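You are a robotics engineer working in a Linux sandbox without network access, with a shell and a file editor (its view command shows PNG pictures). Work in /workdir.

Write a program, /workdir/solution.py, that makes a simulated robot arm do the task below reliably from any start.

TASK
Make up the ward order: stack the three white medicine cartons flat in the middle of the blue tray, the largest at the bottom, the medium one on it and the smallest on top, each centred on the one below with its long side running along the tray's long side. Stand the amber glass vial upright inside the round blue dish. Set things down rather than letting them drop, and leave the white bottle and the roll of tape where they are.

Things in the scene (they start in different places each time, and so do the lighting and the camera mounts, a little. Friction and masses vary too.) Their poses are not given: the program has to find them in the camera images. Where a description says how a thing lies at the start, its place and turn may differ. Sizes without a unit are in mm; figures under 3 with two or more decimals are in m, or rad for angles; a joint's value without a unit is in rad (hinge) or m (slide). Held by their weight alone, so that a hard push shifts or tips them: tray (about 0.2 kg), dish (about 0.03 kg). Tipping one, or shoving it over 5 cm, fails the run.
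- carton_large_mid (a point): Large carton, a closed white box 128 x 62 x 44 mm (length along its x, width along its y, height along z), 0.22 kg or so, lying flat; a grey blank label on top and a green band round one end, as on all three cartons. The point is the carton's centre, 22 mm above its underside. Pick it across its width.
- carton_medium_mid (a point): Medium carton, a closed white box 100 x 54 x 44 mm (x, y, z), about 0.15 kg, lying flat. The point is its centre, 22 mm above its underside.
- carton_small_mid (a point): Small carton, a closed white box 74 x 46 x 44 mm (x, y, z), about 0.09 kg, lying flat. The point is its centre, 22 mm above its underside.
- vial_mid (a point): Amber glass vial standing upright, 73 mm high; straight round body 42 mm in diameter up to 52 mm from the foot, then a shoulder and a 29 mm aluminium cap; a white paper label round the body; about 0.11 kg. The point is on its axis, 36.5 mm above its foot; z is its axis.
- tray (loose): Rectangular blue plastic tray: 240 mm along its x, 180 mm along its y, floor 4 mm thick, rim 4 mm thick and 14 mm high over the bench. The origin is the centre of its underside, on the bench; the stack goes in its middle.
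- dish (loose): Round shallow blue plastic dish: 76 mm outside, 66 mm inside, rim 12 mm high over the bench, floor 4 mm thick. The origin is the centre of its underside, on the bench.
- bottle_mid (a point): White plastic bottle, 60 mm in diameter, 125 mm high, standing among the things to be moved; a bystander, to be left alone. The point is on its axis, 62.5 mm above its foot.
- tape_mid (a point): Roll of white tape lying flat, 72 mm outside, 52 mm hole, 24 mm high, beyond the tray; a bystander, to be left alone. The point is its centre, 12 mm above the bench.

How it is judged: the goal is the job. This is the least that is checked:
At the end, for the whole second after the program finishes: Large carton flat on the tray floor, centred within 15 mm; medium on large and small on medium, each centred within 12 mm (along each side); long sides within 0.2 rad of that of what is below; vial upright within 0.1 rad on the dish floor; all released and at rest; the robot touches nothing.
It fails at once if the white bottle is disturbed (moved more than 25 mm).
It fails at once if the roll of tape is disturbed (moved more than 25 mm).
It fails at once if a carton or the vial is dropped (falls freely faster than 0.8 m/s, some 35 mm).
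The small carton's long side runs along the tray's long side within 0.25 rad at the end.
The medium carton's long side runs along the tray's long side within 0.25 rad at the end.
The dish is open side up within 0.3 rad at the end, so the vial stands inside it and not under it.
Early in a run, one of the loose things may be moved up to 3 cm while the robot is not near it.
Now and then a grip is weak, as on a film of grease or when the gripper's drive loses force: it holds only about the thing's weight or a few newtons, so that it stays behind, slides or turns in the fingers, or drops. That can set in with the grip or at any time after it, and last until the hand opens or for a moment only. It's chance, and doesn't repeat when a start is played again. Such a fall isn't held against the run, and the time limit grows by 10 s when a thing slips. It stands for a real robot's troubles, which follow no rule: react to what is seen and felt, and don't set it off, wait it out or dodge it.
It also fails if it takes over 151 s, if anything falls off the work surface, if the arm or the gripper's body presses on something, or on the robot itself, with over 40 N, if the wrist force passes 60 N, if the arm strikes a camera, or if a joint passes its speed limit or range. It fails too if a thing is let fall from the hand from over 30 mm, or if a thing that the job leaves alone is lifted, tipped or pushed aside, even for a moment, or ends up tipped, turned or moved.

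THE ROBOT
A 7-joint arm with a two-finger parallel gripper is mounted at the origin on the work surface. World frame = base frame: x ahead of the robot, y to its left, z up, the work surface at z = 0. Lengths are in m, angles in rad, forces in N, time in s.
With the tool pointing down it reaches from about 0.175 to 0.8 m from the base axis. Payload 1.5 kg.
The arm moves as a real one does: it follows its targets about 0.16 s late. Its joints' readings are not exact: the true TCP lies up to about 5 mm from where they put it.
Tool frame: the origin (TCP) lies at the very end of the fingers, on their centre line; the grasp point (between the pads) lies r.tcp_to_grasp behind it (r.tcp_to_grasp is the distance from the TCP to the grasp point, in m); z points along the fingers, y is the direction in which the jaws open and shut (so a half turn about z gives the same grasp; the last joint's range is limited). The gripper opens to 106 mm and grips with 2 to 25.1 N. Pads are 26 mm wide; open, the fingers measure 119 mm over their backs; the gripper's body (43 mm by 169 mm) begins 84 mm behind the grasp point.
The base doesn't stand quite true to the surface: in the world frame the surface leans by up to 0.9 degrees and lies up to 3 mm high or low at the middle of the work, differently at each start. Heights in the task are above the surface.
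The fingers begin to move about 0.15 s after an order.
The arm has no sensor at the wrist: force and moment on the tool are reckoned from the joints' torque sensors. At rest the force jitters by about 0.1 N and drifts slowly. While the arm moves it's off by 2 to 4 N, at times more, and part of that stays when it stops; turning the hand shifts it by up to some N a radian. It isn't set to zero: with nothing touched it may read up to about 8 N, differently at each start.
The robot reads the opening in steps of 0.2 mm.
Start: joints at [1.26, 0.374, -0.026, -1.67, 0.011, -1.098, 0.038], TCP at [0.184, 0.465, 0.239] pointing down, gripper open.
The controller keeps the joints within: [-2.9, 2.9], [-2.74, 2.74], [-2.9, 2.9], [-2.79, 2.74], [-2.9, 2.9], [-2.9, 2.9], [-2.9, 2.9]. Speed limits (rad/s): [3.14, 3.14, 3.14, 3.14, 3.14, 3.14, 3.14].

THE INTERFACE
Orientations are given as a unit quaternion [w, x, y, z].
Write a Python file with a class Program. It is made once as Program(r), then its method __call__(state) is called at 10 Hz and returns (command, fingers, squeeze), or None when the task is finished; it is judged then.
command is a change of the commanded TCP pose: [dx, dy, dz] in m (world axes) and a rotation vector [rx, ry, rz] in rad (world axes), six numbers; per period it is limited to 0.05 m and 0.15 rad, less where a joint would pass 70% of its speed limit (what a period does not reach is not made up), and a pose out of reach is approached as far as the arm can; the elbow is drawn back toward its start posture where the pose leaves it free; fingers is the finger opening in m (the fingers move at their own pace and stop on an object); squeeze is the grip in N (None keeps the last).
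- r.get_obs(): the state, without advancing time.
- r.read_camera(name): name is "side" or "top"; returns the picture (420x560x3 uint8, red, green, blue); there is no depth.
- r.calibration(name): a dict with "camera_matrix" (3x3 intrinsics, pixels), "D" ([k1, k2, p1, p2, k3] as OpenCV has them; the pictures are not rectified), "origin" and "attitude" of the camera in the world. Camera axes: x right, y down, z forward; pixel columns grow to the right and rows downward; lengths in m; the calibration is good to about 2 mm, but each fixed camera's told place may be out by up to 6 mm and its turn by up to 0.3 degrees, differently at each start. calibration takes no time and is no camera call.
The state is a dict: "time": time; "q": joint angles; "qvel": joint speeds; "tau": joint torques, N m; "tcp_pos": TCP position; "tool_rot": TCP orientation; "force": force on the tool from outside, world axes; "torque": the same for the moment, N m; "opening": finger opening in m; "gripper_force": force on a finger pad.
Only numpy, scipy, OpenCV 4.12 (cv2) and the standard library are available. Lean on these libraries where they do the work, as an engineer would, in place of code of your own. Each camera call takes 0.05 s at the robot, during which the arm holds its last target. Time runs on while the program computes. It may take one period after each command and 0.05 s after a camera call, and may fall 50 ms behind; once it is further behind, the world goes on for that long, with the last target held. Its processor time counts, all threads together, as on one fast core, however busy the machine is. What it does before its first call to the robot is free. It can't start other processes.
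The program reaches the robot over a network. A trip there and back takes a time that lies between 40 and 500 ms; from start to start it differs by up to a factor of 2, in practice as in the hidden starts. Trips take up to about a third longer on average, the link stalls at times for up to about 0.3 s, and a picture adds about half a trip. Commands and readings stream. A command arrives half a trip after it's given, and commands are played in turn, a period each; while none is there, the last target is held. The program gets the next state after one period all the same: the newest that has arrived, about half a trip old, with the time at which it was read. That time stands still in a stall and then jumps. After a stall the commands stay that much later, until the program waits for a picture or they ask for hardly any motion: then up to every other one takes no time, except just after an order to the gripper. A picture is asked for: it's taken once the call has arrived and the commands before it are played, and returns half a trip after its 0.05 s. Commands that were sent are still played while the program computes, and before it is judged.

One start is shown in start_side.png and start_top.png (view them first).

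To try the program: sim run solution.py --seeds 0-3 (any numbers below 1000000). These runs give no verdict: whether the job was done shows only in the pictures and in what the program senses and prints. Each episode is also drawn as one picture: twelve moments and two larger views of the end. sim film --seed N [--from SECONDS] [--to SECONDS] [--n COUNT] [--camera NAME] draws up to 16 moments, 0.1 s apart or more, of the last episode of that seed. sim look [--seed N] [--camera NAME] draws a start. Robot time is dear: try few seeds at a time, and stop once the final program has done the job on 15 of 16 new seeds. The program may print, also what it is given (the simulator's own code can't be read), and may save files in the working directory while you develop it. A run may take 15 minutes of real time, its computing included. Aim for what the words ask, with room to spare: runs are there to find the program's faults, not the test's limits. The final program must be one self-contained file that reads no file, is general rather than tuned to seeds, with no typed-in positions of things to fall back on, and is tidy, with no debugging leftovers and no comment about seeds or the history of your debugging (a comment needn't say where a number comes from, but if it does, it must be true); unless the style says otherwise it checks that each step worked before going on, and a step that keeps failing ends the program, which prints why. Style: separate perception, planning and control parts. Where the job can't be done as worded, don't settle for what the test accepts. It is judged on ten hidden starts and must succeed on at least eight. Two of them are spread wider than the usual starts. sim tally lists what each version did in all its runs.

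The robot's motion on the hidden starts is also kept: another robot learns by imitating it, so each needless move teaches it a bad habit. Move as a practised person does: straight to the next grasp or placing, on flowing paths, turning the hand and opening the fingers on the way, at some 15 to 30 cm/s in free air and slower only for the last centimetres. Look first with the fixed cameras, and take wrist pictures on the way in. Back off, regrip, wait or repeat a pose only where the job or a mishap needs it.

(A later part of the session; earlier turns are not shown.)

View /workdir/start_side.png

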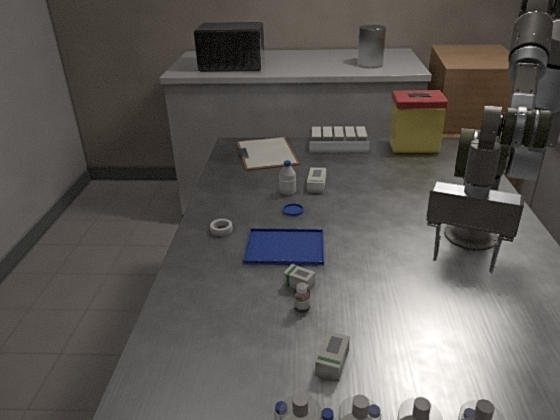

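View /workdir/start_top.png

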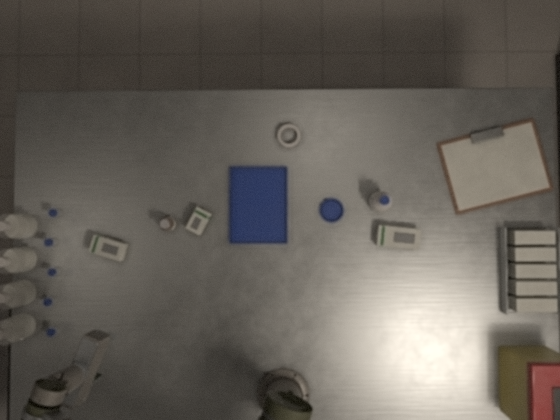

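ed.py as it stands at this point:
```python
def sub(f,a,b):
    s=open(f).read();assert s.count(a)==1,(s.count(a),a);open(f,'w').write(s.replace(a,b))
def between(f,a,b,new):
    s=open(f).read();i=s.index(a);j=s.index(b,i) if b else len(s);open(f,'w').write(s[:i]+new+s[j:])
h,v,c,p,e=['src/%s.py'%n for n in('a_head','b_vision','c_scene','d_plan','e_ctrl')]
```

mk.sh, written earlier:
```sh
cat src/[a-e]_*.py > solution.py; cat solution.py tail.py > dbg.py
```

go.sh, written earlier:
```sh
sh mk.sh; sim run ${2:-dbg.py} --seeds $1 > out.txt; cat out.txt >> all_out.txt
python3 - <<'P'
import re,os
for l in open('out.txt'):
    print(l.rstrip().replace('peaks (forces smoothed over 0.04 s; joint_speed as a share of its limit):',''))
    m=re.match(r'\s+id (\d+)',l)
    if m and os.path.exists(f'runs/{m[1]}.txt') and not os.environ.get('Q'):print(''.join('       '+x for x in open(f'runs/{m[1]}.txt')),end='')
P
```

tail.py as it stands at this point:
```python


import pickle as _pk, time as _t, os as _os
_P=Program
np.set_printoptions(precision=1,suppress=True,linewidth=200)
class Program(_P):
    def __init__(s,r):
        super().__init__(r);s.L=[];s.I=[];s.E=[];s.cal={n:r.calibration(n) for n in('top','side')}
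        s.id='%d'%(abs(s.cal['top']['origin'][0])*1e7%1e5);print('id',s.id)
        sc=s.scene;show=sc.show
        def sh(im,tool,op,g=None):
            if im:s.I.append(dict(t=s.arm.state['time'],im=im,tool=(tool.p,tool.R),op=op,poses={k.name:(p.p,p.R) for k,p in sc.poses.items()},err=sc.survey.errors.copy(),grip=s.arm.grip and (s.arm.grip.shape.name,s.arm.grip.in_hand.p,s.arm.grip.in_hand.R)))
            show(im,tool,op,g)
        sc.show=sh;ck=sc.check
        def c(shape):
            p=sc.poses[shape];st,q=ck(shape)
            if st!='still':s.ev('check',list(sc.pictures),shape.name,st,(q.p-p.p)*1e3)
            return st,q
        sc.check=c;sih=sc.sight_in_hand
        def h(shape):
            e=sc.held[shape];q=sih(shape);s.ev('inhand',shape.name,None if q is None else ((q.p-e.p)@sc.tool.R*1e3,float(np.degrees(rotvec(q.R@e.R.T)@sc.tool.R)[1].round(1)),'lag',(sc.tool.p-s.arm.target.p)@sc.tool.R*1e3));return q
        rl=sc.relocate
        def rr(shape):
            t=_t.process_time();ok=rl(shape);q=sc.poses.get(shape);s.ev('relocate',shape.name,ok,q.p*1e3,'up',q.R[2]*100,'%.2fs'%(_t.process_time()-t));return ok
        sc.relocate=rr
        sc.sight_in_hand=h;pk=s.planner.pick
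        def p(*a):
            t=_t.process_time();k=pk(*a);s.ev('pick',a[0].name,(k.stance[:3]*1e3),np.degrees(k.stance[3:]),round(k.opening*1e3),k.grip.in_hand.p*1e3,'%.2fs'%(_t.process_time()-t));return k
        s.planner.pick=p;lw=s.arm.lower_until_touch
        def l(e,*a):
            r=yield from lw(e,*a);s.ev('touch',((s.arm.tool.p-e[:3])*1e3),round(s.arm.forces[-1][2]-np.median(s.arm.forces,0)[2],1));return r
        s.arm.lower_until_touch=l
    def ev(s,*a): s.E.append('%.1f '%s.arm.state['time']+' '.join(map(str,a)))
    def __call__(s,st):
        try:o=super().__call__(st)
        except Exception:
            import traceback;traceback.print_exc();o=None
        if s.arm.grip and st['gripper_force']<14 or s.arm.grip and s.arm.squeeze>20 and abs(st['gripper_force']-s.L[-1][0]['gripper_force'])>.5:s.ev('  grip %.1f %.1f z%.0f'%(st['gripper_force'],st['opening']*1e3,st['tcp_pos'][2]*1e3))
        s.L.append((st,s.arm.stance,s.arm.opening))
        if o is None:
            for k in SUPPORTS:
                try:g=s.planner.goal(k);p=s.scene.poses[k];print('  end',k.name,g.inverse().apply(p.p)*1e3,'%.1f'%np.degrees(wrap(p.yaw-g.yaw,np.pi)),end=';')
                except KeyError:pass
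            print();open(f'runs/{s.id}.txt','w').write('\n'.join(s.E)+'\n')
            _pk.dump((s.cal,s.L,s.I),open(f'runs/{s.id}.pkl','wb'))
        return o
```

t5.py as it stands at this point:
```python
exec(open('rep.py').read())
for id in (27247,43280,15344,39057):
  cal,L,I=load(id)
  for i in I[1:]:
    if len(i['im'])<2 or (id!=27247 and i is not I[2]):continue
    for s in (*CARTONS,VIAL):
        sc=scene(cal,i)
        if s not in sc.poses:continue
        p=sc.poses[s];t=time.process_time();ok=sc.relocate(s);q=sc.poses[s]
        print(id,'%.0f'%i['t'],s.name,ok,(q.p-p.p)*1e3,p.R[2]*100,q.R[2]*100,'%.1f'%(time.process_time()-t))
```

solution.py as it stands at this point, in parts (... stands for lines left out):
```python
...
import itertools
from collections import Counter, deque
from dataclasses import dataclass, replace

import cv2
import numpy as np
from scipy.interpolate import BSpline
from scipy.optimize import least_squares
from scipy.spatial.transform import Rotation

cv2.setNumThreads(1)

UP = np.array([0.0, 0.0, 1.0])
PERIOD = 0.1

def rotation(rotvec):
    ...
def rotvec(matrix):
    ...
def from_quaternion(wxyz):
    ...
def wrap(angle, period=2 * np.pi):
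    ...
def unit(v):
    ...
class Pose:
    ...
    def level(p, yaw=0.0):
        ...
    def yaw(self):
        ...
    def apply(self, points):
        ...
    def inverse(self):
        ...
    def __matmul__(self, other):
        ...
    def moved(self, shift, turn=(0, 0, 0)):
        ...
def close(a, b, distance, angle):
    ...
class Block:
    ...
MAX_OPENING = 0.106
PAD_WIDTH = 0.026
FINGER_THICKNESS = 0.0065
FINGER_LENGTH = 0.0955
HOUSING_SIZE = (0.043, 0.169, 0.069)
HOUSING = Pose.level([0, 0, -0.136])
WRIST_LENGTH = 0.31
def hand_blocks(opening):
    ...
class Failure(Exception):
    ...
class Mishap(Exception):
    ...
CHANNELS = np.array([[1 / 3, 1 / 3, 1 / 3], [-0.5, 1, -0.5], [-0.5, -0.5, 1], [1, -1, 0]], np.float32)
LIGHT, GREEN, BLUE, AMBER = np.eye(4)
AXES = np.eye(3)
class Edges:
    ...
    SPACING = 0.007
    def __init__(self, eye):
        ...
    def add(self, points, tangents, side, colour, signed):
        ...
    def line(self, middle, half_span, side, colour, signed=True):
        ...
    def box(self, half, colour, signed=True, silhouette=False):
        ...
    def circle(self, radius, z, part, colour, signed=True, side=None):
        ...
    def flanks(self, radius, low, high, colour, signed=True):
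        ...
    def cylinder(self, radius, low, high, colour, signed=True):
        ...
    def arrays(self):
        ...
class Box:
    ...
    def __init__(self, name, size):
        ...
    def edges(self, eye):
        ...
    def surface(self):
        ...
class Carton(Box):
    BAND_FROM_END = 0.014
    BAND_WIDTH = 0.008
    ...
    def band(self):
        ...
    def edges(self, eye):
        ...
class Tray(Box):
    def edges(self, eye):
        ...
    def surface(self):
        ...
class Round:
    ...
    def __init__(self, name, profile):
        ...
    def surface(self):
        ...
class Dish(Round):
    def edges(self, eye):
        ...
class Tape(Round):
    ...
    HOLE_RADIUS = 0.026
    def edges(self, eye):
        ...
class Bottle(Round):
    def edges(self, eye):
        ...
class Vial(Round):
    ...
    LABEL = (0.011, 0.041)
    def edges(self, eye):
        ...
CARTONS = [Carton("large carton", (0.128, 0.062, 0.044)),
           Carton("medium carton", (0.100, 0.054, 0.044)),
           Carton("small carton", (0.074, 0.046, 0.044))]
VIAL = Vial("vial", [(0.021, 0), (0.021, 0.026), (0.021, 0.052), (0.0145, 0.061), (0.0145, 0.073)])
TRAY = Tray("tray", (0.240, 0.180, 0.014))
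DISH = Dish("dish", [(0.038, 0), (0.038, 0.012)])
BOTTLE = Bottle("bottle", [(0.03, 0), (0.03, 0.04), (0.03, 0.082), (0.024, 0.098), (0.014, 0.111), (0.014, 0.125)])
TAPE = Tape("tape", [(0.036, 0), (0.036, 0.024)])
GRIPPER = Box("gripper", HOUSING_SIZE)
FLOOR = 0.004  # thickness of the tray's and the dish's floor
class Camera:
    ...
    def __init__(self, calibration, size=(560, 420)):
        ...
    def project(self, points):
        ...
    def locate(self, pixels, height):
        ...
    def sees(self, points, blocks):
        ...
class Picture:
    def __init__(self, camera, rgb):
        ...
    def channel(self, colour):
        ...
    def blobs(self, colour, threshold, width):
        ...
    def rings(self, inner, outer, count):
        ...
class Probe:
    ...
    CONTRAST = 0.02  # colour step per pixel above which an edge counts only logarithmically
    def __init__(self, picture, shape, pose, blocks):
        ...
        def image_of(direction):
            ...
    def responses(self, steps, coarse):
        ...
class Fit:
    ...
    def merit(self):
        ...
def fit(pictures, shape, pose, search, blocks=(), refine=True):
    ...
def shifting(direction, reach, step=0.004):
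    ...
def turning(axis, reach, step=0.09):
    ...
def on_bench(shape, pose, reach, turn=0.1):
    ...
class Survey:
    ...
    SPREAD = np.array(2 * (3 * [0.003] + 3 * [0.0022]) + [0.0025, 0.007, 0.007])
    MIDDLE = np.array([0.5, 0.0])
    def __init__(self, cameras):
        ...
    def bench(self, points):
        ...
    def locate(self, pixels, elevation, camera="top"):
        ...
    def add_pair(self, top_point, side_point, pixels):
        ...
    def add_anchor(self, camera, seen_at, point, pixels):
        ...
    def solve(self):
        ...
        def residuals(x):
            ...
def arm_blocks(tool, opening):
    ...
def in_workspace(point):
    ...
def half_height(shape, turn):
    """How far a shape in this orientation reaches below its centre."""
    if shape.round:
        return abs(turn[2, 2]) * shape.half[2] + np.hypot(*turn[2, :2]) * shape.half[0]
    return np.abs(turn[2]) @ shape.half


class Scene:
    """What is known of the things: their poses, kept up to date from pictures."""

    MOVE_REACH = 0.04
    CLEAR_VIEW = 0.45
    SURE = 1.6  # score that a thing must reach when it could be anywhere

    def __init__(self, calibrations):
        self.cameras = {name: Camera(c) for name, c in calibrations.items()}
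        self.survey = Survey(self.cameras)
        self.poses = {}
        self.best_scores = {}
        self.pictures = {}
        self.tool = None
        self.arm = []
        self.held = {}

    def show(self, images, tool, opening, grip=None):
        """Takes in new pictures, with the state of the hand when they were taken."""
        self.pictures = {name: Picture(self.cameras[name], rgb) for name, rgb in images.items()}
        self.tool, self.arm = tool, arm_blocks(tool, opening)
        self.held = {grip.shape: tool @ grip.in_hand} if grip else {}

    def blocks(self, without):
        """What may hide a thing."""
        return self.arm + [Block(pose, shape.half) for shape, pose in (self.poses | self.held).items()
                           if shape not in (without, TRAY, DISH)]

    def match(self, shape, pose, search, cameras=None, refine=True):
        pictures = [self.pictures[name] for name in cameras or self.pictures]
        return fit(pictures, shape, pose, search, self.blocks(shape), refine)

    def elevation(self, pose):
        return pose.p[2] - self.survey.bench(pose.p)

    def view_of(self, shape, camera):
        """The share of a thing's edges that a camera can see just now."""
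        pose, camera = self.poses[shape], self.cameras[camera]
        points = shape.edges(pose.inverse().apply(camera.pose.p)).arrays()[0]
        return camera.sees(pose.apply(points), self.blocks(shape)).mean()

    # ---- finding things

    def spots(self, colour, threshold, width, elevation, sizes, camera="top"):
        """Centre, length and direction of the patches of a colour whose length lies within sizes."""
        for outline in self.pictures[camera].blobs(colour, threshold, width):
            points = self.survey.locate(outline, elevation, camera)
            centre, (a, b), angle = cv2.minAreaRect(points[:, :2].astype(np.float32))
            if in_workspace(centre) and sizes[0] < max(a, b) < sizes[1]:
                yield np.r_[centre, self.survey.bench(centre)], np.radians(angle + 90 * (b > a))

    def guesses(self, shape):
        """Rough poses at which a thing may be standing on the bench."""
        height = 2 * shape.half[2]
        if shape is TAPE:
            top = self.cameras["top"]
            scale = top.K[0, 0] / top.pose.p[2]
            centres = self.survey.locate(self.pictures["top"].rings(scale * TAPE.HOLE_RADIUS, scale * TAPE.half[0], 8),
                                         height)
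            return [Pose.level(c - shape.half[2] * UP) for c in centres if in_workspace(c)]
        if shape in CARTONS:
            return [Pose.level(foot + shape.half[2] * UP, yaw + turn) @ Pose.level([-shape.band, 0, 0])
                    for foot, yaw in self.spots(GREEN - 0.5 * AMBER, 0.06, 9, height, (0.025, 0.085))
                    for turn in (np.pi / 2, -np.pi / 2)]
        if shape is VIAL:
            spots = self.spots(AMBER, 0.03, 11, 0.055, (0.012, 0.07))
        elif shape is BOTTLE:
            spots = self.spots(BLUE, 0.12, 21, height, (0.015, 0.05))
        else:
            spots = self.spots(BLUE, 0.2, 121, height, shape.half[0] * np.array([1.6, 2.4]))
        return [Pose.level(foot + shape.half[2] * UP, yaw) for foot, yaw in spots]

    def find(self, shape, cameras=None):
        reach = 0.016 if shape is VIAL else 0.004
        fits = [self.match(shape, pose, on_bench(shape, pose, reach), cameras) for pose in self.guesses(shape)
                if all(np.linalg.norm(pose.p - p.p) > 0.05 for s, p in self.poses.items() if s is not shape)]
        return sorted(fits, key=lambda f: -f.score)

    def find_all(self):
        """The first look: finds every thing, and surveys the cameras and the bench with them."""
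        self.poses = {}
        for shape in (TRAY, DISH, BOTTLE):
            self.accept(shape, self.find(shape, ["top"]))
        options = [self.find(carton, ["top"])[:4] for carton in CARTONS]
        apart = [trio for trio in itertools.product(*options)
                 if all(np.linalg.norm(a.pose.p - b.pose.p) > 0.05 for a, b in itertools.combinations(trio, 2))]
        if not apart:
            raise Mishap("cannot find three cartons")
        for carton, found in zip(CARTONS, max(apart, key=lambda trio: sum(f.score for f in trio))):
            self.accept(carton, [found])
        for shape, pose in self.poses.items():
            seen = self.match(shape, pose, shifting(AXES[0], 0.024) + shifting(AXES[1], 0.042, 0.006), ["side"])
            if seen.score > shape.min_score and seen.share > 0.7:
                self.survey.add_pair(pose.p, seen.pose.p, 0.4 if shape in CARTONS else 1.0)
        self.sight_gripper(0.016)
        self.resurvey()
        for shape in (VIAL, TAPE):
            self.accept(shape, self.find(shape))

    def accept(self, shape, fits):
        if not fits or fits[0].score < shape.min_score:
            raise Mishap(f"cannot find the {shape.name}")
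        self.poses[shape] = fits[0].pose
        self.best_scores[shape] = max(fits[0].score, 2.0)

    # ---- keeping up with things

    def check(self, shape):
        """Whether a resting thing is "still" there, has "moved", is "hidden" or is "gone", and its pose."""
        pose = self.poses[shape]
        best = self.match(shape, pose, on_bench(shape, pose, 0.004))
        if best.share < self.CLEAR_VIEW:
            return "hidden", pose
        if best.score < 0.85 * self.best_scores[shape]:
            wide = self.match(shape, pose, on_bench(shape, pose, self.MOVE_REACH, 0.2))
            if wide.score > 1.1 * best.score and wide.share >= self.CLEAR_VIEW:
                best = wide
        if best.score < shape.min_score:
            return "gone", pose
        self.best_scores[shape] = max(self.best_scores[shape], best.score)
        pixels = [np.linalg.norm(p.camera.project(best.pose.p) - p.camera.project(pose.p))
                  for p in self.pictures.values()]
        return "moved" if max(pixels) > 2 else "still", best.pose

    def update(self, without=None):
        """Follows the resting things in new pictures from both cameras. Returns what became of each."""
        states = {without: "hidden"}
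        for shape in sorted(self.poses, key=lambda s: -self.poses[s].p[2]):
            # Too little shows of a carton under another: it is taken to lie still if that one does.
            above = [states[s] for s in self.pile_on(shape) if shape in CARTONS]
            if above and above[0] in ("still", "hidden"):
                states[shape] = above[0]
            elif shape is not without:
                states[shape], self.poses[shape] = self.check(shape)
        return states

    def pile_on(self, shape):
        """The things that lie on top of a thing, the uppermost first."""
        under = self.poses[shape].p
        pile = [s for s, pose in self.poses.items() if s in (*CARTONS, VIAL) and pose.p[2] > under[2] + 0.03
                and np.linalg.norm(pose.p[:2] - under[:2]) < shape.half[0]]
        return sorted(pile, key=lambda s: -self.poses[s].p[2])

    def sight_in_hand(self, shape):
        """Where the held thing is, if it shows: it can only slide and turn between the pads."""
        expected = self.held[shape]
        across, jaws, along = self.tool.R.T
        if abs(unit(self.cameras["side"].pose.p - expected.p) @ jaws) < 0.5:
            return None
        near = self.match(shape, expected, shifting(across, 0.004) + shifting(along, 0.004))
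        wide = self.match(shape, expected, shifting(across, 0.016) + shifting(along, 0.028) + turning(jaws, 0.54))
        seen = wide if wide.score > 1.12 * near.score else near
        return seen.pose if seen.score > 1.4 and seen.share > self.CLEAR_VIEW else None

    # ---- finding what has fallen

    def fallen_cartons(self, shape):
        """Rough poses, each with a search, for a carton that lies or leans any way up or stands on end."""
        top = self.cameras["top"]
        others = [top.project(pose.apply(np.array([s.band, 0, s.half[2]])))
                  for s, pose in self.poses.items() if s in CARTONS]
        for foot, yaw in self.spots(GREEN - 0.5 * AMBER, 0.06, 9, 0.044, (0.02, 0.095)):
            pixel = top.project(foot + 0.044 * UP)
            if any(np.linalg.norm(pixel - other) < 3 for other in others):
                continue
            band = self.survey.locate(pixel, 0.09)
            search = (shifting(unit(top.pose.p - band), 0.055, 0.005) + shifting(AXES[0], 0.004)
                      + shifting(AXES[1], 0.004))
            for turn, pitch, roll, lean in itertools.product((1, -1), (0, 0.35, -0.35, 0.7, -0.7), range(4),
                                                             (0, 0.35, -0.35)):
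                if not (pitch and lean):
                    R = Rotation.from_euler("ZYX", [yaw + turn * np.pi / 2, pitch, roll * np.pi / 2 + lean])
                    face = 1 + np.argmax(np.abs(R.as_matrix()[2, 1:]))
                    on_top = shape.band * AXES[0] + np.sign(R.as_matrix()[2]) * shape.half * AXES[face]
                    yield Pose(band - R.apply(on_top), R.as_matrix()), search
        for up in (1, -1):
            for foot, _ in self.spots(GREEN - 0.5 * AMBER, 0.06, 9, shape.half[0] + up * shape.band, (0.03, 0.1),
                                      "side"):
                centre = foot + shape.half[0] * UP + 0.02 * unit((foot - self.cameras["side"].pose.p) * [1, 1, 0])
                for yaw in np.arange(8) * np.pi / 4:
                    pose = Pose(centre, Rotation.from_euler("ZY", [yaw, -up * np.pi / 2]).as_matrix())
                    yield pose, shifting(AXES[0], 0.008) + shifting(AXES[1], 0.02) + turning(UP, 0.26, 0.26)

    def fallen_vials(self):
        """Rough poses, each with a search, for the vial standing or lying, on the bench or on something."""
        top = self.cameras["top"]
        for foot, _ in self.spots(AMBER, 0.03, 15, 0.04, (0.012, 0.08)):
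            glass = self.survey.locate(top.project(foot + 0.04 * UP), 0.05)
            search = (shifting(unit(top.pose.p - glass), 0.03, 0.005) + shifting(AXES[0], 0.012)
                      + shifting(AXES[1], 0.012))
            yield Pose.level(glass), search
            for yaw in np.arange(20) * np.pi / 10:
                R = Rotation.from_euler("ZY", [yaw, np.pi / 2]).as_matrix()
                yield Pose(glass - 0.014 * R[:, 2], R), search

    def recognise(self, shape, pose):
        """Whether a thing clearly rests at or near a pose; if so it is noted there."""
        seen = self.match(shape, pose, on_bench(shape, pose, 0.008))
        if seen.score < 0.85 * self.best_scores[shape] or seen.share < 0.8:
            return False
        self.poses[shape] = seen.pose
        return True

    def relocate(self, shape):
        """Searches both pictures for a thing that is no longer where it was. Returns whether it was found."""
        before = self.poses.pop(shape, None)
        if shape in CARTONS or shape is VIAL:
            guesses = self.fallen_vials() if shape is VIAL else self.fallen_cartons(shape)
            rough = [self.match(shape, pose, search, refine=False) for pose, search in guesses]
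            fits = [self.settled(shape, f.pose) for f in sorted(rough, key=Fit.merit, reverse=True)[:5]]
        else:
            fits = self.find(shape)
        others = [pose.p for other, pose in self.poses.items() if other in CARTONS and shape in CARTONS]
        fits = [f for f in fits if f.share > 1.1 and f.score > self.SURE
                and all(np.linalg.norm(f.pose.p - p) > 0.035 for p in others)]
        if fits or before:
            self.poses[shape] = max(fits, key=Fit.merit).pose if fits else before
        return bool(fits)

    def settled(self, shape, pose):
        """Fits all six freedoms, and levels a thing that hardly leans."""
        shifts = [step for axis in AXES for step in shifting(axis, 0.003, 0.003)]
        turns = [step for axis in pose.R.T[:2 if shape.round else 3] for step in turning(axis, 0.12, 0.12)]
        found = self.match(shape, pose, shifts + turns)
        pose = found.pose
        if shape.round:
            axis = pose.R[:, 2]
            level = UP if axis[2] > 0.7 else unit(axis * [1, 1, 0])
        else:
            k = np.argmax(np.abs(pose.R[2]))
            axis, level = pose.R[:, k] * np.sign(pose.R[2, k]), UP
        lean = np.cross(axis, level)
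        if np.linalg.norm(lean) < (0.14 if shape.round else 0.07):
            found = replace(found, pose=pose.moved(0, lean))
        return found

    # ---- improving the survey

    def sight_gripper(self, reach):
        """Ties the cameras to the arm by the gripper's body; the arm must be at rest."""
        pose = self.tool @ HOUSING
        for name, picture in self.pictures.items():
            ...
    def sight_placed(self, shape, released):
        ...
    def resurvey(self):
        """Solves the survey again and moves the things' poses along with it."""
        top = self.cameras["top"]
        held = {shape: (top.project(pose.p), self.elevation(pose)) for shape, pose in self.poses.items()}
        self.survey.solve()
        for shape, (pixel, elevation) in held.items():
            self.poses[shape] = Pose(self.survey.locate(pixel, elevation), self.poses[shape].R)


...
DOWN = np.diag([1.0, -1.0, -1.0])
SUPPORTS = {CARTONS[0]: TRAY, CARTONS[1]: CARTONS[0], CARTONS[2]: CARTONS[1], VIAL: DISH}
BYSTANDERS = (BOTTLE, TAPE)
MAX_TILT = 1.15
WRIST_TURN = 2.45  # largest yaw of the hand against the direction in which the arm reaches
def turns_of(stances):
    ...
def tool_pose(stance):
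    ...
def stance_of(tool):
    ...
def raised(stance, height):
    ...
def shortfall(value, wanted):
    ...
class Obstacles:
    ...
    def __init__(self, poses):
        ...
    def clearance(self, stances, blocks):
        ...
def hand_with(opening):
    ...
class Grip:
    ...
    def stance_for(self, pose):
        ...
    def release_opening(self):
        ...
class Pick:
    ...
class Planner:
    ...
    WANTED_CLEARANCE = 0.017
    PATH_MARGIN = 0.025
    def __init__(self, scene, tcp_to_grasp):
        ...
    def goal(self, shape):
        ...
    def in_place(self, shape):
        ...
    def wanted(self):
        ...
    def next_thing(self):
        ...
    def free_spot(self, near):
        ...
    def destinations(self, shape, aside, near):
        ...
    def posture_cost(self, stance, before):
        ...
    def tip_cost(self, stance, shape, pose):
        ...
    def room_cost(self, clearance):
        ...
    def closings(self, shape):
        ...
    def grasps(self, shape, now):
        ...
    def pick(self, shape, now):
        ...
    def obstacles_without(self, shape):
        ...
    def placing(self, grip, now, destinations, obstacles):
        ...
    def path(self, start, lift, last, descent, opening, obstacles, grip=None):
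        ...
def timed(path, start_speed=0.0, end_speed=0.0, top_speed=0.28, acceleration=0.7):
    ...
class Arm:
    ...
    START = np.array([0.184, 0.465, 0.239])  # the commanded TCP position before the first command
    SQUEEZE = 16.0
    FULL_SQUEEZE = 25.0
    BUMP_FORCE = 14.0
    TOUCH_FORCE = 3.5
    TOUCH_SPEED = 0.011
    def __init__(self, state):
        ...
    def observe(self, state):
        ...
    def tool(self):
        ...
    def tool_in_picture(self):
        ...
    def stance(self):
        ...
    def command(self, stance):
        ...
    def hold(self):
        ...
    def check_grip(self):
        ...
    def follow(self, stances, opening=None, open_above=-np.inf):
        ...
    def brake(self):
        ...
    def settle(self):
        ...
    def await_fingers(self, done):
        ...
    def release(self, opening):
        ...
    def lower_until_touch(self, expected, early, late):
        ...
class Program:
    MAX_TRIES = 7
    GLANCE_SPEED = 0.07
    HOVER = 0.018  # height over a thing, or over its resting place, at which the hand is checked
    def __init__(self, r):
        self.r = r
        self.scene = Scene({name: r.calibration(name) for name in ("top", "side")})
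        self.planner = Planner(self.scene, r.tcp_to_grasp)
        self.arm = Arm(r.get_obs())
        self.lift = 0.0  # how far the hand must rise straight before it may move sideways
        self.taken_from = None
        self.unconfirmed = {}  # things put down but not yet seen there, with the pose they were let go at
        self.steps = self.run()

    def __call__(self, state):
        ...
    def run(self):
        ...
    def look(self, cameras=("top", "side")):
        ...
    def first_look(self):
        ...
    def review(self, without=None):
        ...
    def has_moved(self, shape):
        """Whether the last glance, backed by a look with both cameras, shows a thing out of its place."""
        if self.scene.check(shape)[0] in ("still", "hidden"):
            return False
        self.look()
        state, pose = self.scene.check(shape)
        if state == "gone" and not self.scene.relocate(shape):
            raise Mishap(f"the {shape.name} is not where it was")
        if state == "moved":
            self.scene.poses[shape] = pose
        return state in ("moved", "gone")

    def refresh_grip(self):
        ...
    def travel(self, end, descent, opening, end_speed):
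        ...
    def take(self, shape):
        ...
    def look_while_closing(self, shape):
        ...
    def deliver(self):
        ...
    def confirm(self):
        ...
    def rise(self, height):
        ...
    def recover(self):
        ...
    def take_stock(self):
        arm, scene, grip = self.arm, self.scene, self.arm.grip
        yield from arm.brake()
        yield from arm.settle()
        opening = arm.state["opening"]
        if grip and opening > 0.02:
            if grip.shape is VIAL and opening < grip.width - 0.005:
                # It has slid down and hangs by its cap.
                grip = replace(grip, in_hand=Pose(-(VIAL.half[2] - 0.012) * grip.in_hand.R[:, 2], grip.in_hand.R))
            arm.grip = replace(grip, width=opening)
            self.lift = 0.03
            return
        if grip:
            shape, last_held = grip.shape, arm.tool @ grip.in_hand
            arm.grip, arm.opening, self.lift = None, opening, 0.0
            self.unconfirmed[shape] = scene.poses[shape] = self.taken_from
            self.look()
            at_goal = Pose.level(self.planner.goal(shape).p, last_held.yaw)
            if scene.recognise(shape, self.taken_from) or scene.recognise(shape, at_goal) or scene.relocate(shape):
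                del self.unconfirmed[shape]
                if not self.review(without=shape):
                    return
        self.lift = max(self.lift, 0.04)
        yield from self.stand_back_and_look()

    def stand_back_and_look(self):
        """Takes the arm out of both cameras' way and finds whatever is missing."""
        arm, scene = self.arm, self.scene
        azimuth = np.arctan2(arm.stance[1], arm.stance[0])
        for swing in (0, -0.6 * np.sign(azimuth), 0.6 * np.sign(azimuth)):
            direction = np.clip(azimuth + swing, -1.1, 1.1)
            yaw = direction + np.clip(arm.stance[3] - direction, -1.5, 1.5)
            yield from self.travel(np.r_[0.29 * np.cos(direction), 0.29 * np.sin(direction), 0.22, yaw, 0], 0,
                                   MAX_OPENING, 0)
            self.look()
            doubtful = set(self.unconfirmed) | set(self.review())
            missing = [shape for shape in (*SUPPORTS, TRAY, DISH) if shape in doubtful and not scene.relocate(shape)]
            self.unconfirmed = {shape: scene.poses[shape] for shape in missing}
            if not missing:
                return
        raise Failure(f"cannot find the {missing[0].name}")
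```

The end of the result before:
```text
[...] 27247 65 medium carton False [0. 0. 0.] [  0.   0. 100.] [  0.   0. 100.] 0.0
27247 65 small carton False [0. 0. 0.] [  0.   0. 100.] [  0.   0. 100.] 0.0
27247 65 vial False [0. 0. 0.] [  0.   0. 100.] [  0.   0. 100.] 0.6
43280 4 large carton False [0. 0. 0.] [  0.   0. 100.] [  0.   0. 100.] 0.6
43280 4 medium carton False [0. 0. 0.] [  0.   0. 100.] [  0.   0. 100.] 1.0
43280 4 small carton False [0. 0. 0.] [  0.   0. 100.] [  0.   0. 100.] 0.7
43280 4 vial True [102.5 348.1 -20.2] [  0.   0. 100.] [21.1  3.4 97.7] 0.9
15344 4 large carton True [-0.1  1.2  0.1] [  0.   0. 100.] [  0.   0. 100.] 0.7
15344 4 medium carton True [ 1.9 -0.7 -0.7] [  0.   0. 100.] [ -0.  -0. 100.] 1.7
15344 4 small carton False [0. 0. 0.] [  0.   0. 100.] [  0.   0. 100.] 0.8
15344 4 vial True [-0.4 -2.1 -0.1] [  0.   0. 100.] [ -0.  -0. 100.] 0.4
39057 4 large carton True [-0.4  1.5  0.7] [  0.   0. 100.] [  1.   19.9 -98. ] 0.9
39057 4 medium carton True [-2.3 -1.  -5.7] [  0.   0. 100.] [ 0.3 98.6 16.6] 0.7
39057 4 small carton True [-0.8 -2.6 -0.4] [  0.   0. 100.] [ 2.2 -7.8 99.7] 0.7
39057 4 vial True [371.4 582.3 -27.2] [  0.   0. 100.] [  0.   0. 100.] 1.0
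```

```bash
cd /workdir; python3 - <<'E'
from ed import *
between(c,'    def relocate(self','    # ---- improving','''    def relocate(self, shape, near):
        """Searches both pictures for a thing that went missing near a point. Returns whether it was found."""
        before = self.poses.pop(shape)
        if shape in (TRAY, DISH):
            fits = [(f.merit(), f) for f in self.find(shape)]
        else:
            guesses = self.fallen_vials() if shape is VIAL else self.fallen_cartons(shape)
            rough = [self.match(shape, pose, search, refine=False) for pose, search in guesses
                     if np.linalg.norm(pose.p[:2] - near[:2]) < (0.5 if shape is VIAL else 0.3)]
            rough = [f.pose for f in sorted(rough, key=Fit.merit, reverse=True)[:6]]
            level = [self.match(shape, pose, on_bench(shape, pose, 0.008))
                     for guess in rough for pose in self.resting(shape, guess)]
            leaning = [f for f in (self.leaning(shape, guess) for guess in rough[:4]) if f]
            fits = [(f.merit(), f) for f in level] + [(0.88 * f.merit(), f) for f in leaning]
        fits = [(merit, f.pose) for merit, f in fits if self.believable(shape, f)]
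        self.poses[shape] = max(fits, key=lambda pair: pair[0])[1] if fits else before
        return bool(fits)

    def support_under(self, point, below):
        """Elevation of the highest flat surface under a point that is lower than an elevation."""
        levels = [0.0]
        for shape, pose in self.poses.items():
            if np.all(np.abs(pose.inverse().apply(np.r_[point[:2], pose.p[2]])) < shape.half):
                levels.append(FLOOR if shape in (TRAY, DISH) else self.elevation(pose) + half_height(shape, pose.R))
        return max(level for level in levels if level <= max(below, FLOOR))

    def resting(self, shape, pose):
        """The level, supported poses that look from above like a rough pose."""
        if shape.round:
            axis = pose.R[:, 2]
            turns = [AXES if axis[2] > 0.7 else Rotation.from_euler("ZY", [np.arctan2(axis[1], axis[0]),
                                                                           np.pi / 2]).as_matrix()]
        else:
            k = np.argmax(np.abs(pose.R[2]))
            level = Rotation.align_vectors(UP, pose.R[:, k] * np.sign(pose.R[2, k]))[0].as_matrix() @ pose.R
            turns = [level @ rotation(AXES[0] * roll * np.pi / 2) for roll in range(4)]
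        for turn in turns:
            height = half_height(shape, turn)
            floor = self.support_under(pose.p, self.elevation(pose) - height + 0.025)
            yield Pose(self.survey.locate(self.cameras["top"].project(pose.p), floor + height), turn)

    def leaning(self, shape, pose):
        """The fit in all six freedoms, if it leaves the thing leaning on another."""
        shifts = [step for axis in AXES for step in shifting(axis, 0.003, 0.003)]
        turns = [step for axis in pose.R.T[:2 if shape.round else 3] for step in turning(axis, 0.12, 0.12)]
        found = self.match(shape, pose, shifts + turns)
        points = found.pose.apply(shape.surface())
        gap = min(KDTree(points).query(p.apply(s.surface()))[0].min() for s, p in self.poses.items())
        return found if found.share > 1.3 and gap < 0.012 and self.elevation_of(points).min() > -0.007 else None

    def believable(self, shape, found):
        """Whether a fit is good in every picture that shows it, and not inside another carton."""
        if found.share < 0.8 or any(np.linalg.norm(found.pose.p - pose.p) < 0.035
                                    for other, pose in self.poses.items() if other in CARTONS):
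            return False
        views = [self.match(shape, found.pose, on_bench(shape, found.pose, 0, 0), [name]) for name in self.pictures]
        return (found.score > shape.min_score + 0.4
                and all(view.score > shape.min_score for view in views if view.share > self.CLEAR_VIEW))

''')
sub(c,'''    def elevation(self, pose):
        return pose.p[2] - self.survey.bench(pose.p)
''','''    def elevation(self, points):
        return points[..., 2] - self.survey.bench(points)
''')
s=open(c).read().replace('self.elevation(pose)','self.elevation(pose.p)').replace('elevation_of','elevation');open(c,'w').write(s)
sub(c,'    SURE = 1.6  # score that a thing must reach when it could be anywhere\n','')
sub(h,'from scipy.spatial.transform','from scipy.spatial import KDTree\nfrom scipy.spatial.transform')
sub(e,' or scene.relocate(shape):',':')
sub(e,'''if state == "gone" and not self.scene.relocate(shape):
''','''if state == "gone":
            self.missing[shape] = pose.p
''')
sub(e,'return state in ("moved", "gone")','return state == "moved"')
sub(e,'        self.steps = self.run()','        self.missing = {}  # things that have to be searched for, with where they were last\n        self.steps = self.run()')
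between(e,'        if grip:\n            shape, last_held',None,'''        if grip:
            shape, last_held = grip.shape, arm.tool @ grip.in_hand
            arm.grip, arm.opening, self.lift = None, opening, 0.0
            scene.poses[shape] = self.taken_from
            self.look()
            at_goal = Pose.level(self.planner.goal(shape).p, last_held.yaw)
            if not (scene.recognise(shape, self.taken_from) or scene.recognise(shape, at_goal)):
                self.missing[shape] = last_held.p
            elif not self.review(without=shape):
                return
        self.lift = max(self.lift, 0.04)
        yield from self.stand_back_and_look()

    def stand_back_and_look(self):
        """Takes the arm out of both cameras' way and finds whatever is missing."""
        arm, scene = self.arm, self.scene
        azimuth = np.arctan2(arm.stance[1], arm.stance[0])
        for swing in (0, -0.7 * np.sign(azimuth), 0.7 * np.sign(azimuth)):
            direction = np.clip(azimuth + swing, -1.1, 1.1)
            yaw = direction + np.clip(arm.stance[3] - direction, -1.5, 1.5)
            yield from self.travel(np.r_[0.29 * np.cos(direction), 0.29 * np.sin(direction), 0.22, yaw, 0], 0,
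                                   MAX_OPENING, 0)
            self.look()
            for shape in self.review() + list(self.unconfirmed):
                self.missing.setdefault(shape, scene.poses[shape].p)
            self.unconfirmed = {}
            for shape in sorted(self.missing, key=lambda s: -s.half[0]):
                if scene.relocate(shape, self.missing[shape]):
                    del self.missing[shape]
            if not self.missing:
                return
        raise Failure(f"cannot find the {next(iter(self.missing)).name}")
''')
t='tail.py'
sub(t,'def rr(shape):','def rr(shape,near):');sub(t,'rl(shape)','rl(shape,near)')
sub('t5.py','sc.relocate(s)','sc.relocate(s,p.p)')
E
cat > drop.py <<'E'

_Q=Program
class Program(_Q):
    """test harness: lets go of things in mid-carry"""
    def __init__(s,r):
        super().__init__(r);s.rng=np.random.default_rng(int(s.id));s.todo={k:s.rng.integers(*WHEN) for k in WHAT};s.n=0;s.k=0
    def __call__(s,st):
        o=super().__call__(st)
        if o is None:return o
        g=s.arm.grip;s.n=s.n+1 if g else 0
        if g and s.todo.get(g.shape)==s.n: del s.todo[g.shape];s.k=3;s.ev('DROP');s.w=g.width+.004
        if s.k: s.k-=1;return o[0],s.w,o[2]
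        return o
E
cat >> mk.sh <<'E'
(cat dbg.py; echo "WHEN=${WHEN:-(8,20)};WHAT=${WHAT:-[*CARTONS,VIAL]}"; cat drop.py) > dbgdrop.py
E
sh mk.sh; python3 t5.py | grep -v '27247 [1-5]'; sh go.sh 20 dbgdrop.py
```

```text
27247 6 large carton True [ 0.5 -1.1 -0.1] [  0.   0. 100.] [  0.   0. 100.] 0.7
27247 6 medium carton True [-0.3 -0.3 -0.1] [  0.   0. 100.] [ -0.  -0. 100.] 2.3
27247 6 small carton True [-0.2 -0.2  0. ] [  0.   0. 100.] [  0.   0. 100.] 1.0
27247 6 vial True [ 0.1 -0.3  0.1] [  0.   0. 100.] [  0.   0. 100.] 0.7
27247 65 large carton False [0. 0. 0.] [  0.   0. 100.] [  0.   0. 100.] 0.0
27247 65 medium carton False [0. 0. 0.] [  0.   0. 100.] [  0.   0. 100.] 0.0
27247 65 small carton False [0. 0. 0.] [  0.   0. 100.] [  0.   0. 100.] 0.0
27247 65 vial False [0. 0. 0.] [  0.   0. 100.] [  0.   0. 100.] 1.0
43280 4 large carton True [-0.8 -0.7 -0. ] [  0.   0. 100.] [ -0.  -0. 100.] 1.2
43280 4 medium carton True [ 0.8  0.2 -0. ] [  0.   0. 100.] [ -0.  -0. 100.] 2.4
43280 4 small carton True [ 9.7 27.   0.1] [  0.   0. 100.] [ -0.  -0. 100.] 0.8
43280 4 vial True [ 0.2 -1.7 -0. ] [  0.   0. 100.] [  0.   0. 100.] 0.4
15344 4 large carton True [ 0.1  1.  -0. ] [  0.   0. 100.] [  0.   0. 100.] 1.6
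15344 4 medium carton True [ 0.6  0.2 -0. ] [  0.   0. 100.] [  0.   0. 100.] 2.9
15344 4 small carton True [-0.6 -1.1 -0. ] [  0.   0. 100.] [  0.   0. 100.] 1.0
15344 4 vial True [-0.1 -0.2 -0. ] [  0.   0. 100.] [  0.   0. 100.] 0.4
39057 4 large carton True [-0.5  1.3 -0. ] [  0.   0. 100.] [  0.  -0. 100.] 1.5
39057 4 medium carton True [-0.8  0.4 -0. ] [  0.   0. 100.] [ -0.  -0. 100.] 1.0
39057 4 small carton True [0.7 1.  0. ] [  0.   0. 100.] [ -0.  -0. 100.] 1.3
39057 4 vial True [-0.7  0.   0. ] [  0.   0. 100.] [  0.   0. 100.] 0.2
seed 20: ran (75.46 s, 6.03 s of it while the program computed)
   {'wrist_N': 14.8, 'joint_speed': 0.33}
  printed:
    id 50861
       0.2 pick large carton [543.6 250.4  15.4] [28.3  0. ] 106 [ 0.   0.  -4.5] 0.01s
       3.9 check ['top', 'side'] medium carton moved [-18.7  -9.5   0. ]
       4.2   grip 7.8 62.0 z15
       4.3   grip 5.2 62.0 z15
       4.4   grip 5.2 62.0 z15
       4.5   grip 5.2 62.0 z18
       4.6   grip 5.2 62.0 z28
       4.7   grip 5.1 61.6 z42
       4.8   grip 0.0 20.1 z56
       4.9   grip 0.0 2.1 z68
       5.0   grip 0.0 0.5 z76
       5.1   grip 0.0 0.5 z80
       5.2   grip 0.0 0.5 z81
       5.5 pick large carton [543.  252.   15.3] [28.3  0. ] 106 [ 0.   0.  -4.5] 0.01s
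       8.8 DROP
       9.1   grip 0.0 65.1 z86
       9.2   grip 0.0 65.8 z87
       9.3   grip 0.0 66.0 z88
       9.4   grip 0.0 55.4 z89
       9.5   grip 0.0 34.7 z89
       9.6   grip 0.0 12.5 z89
       9.7   grip 0.0 1.6 z88
       9.8   grip 0.0 0.5 z88
       12.4 check ['top', 'side'] large carton gone [0. 0. 0.]
       12.4 relocate large carton True [537.2  60.8  20.9] up [ -0.   0. 100.] 1.13s
       12.4 pick large carton [537.2  60.8  16.4] [12.8  0. ] 106 [ 0.   0.  -4.5] 0.01s
       18.1 inhand large carton (array([ 2., -0., -1.]), 0.0, 'lag', array([  0.6,  -1.9, -17.8]))
       19.4 touch [ 0.6 -0.3  0.1] 12.4
       19.7 pick medium carton [ 478.9 -451.3   20.3] [-48.4   0. ] 98 [ 0.   0.  -4.5] 0.02s
       24.3 DROP
       24.7   grip 0.0 55.1 z93
       24.8   grip 0.0 57.7 z97
       24.9   grip 0.0 57.9 z99
       25.0   grip 0.0 57.2 z101
       25.1   grip 0.0 40.8 z105
       25.2   grip 0.0 19.4 z109
       25.3   grip 0.0 2.5 z112
       25.4   grip 0.0 0.5 z115
       25.5   grip 0.0 0.5 z119
       25.6   grip 0.0 0.5 z120
       25.7   grip 0.0 0.5 z120
       28.9 check ['top', 'side'] medium carton gone [0. 0. 0.]
       28.9 check ['top', 'side'] dish gone [0. 0. 0.]
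       28.9 relocate medium carton True [ 573.2 -387.4   24.8] up [  0.  -0. 100.] 1.96s
       28.9 relocate dish True [ 691.  -293.9    8.3] up [  0.   0. 100.] 0.03s
       28.9 pick medium carton [ 573.2 -387.4   20.3] [-33.9   0. ] 98 [ 0.   0.  -4.5] 0.01s
       36.4 inhand medium carton (array([-3.3, -0. , -1.2]), 0.0, 'lag', array([  3.9,  -0.6, -17.3]))
       37.7 touch [ 0.4 -0.3 -0.8] 13.2
       38.0 pick small carton [425.5 349.9  13.6] [82.6  0. ] 90 [ 0.   0.  -4.5] 0.02s
       43.5 DROP
       43.8   grip 0.0 49.3 z110
       43.9   grip 0.0 50.0 z115
       44.0   grip 0.0 50.0 z119
       44.1   grip 0.0 39.4 z124
       44.2   grip 0.0 18.7 z128
       44.3   grip 0.0 3.3 z132
       44.4   grip 0.0 0.5 z135
       44.5   grip 0.0 0.5 z136
       44.6   grip 0.0 0.5 z137
       47.2 check ['top', 'side'] small carton gone [0. 0. 0.]
       47.2 relocate small carton True [495.5 202.2  19.4] up [  0.   0. 100.] 1.20s
       47.2 pick small carton [495.5 202.2  14.9] [50.4  0. ] 90 [ 0.   0.  -4.5] 0.01s
       53.3 inhand small carton (array([ 3.6, -0. , -3.3]), 0.0, 'lag', array([  0.8,  -2.4, -13.9]))
       54.5 touch [ 0.3 -0.4  0.5] 14.5
       54.8 pick vial [377.2 263.2  23.5] [0. 0.] 86 [ 0.   0.  -9.5] 0.01s
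       59.5 DROP
       59.8   grip 0.0 44.9 z106
       59.9   grip 0.0 45.9 z107
       60.0   grip 0.0 45.9 z107
       60.1   grip 0.0 35.4 z107
       60.2   grip 0.0 16.4 z107
       60.3   grip 0.0 1.9 z106
       60.4   grip 0.0 0.5 z106
       60.5   grip 0.0 0.5 z105
       63.1 check ['top', 'side'] vial gone [0. 0. 0.]
       63.1 relocate vial True [531.4 217.9  18.1] up [-100.    0.    0.] 0.37s
       63.1 pick vial [526.7 216.4  14.7] [17.5 25.2] 86 [ 3.   0.  -5.2] 0.04s
       71.2 inhand vial (array([ 3.9,  0. , -0.7]), 0.0, 'lag', array([-0.5,  0.5, -0.2]))
       72.7 touch [ 1.5  0.2 -0.9] 7.0
    At 4.8 s the large carton slipped.
    At 9.4 s the large carton slipped.
    At 25.1 s the medium carton slipped.
    At 44.1 s the small carton slipped.
    At 60.1 s the vial slipped.
    The order is made up.
      end large carton [ 0.8 -0.5  0. ] 0.8;  end medium carton [-0.8 -0.3  0. ] 0.6;  end small carton [ 1.5 -1.6  0. ] -0.7;  end vial [ 3.  -2.1  0. ] 60.0;
seed 20 drawn, picture: /workdir/pics/film_24_20.png
1 run
```

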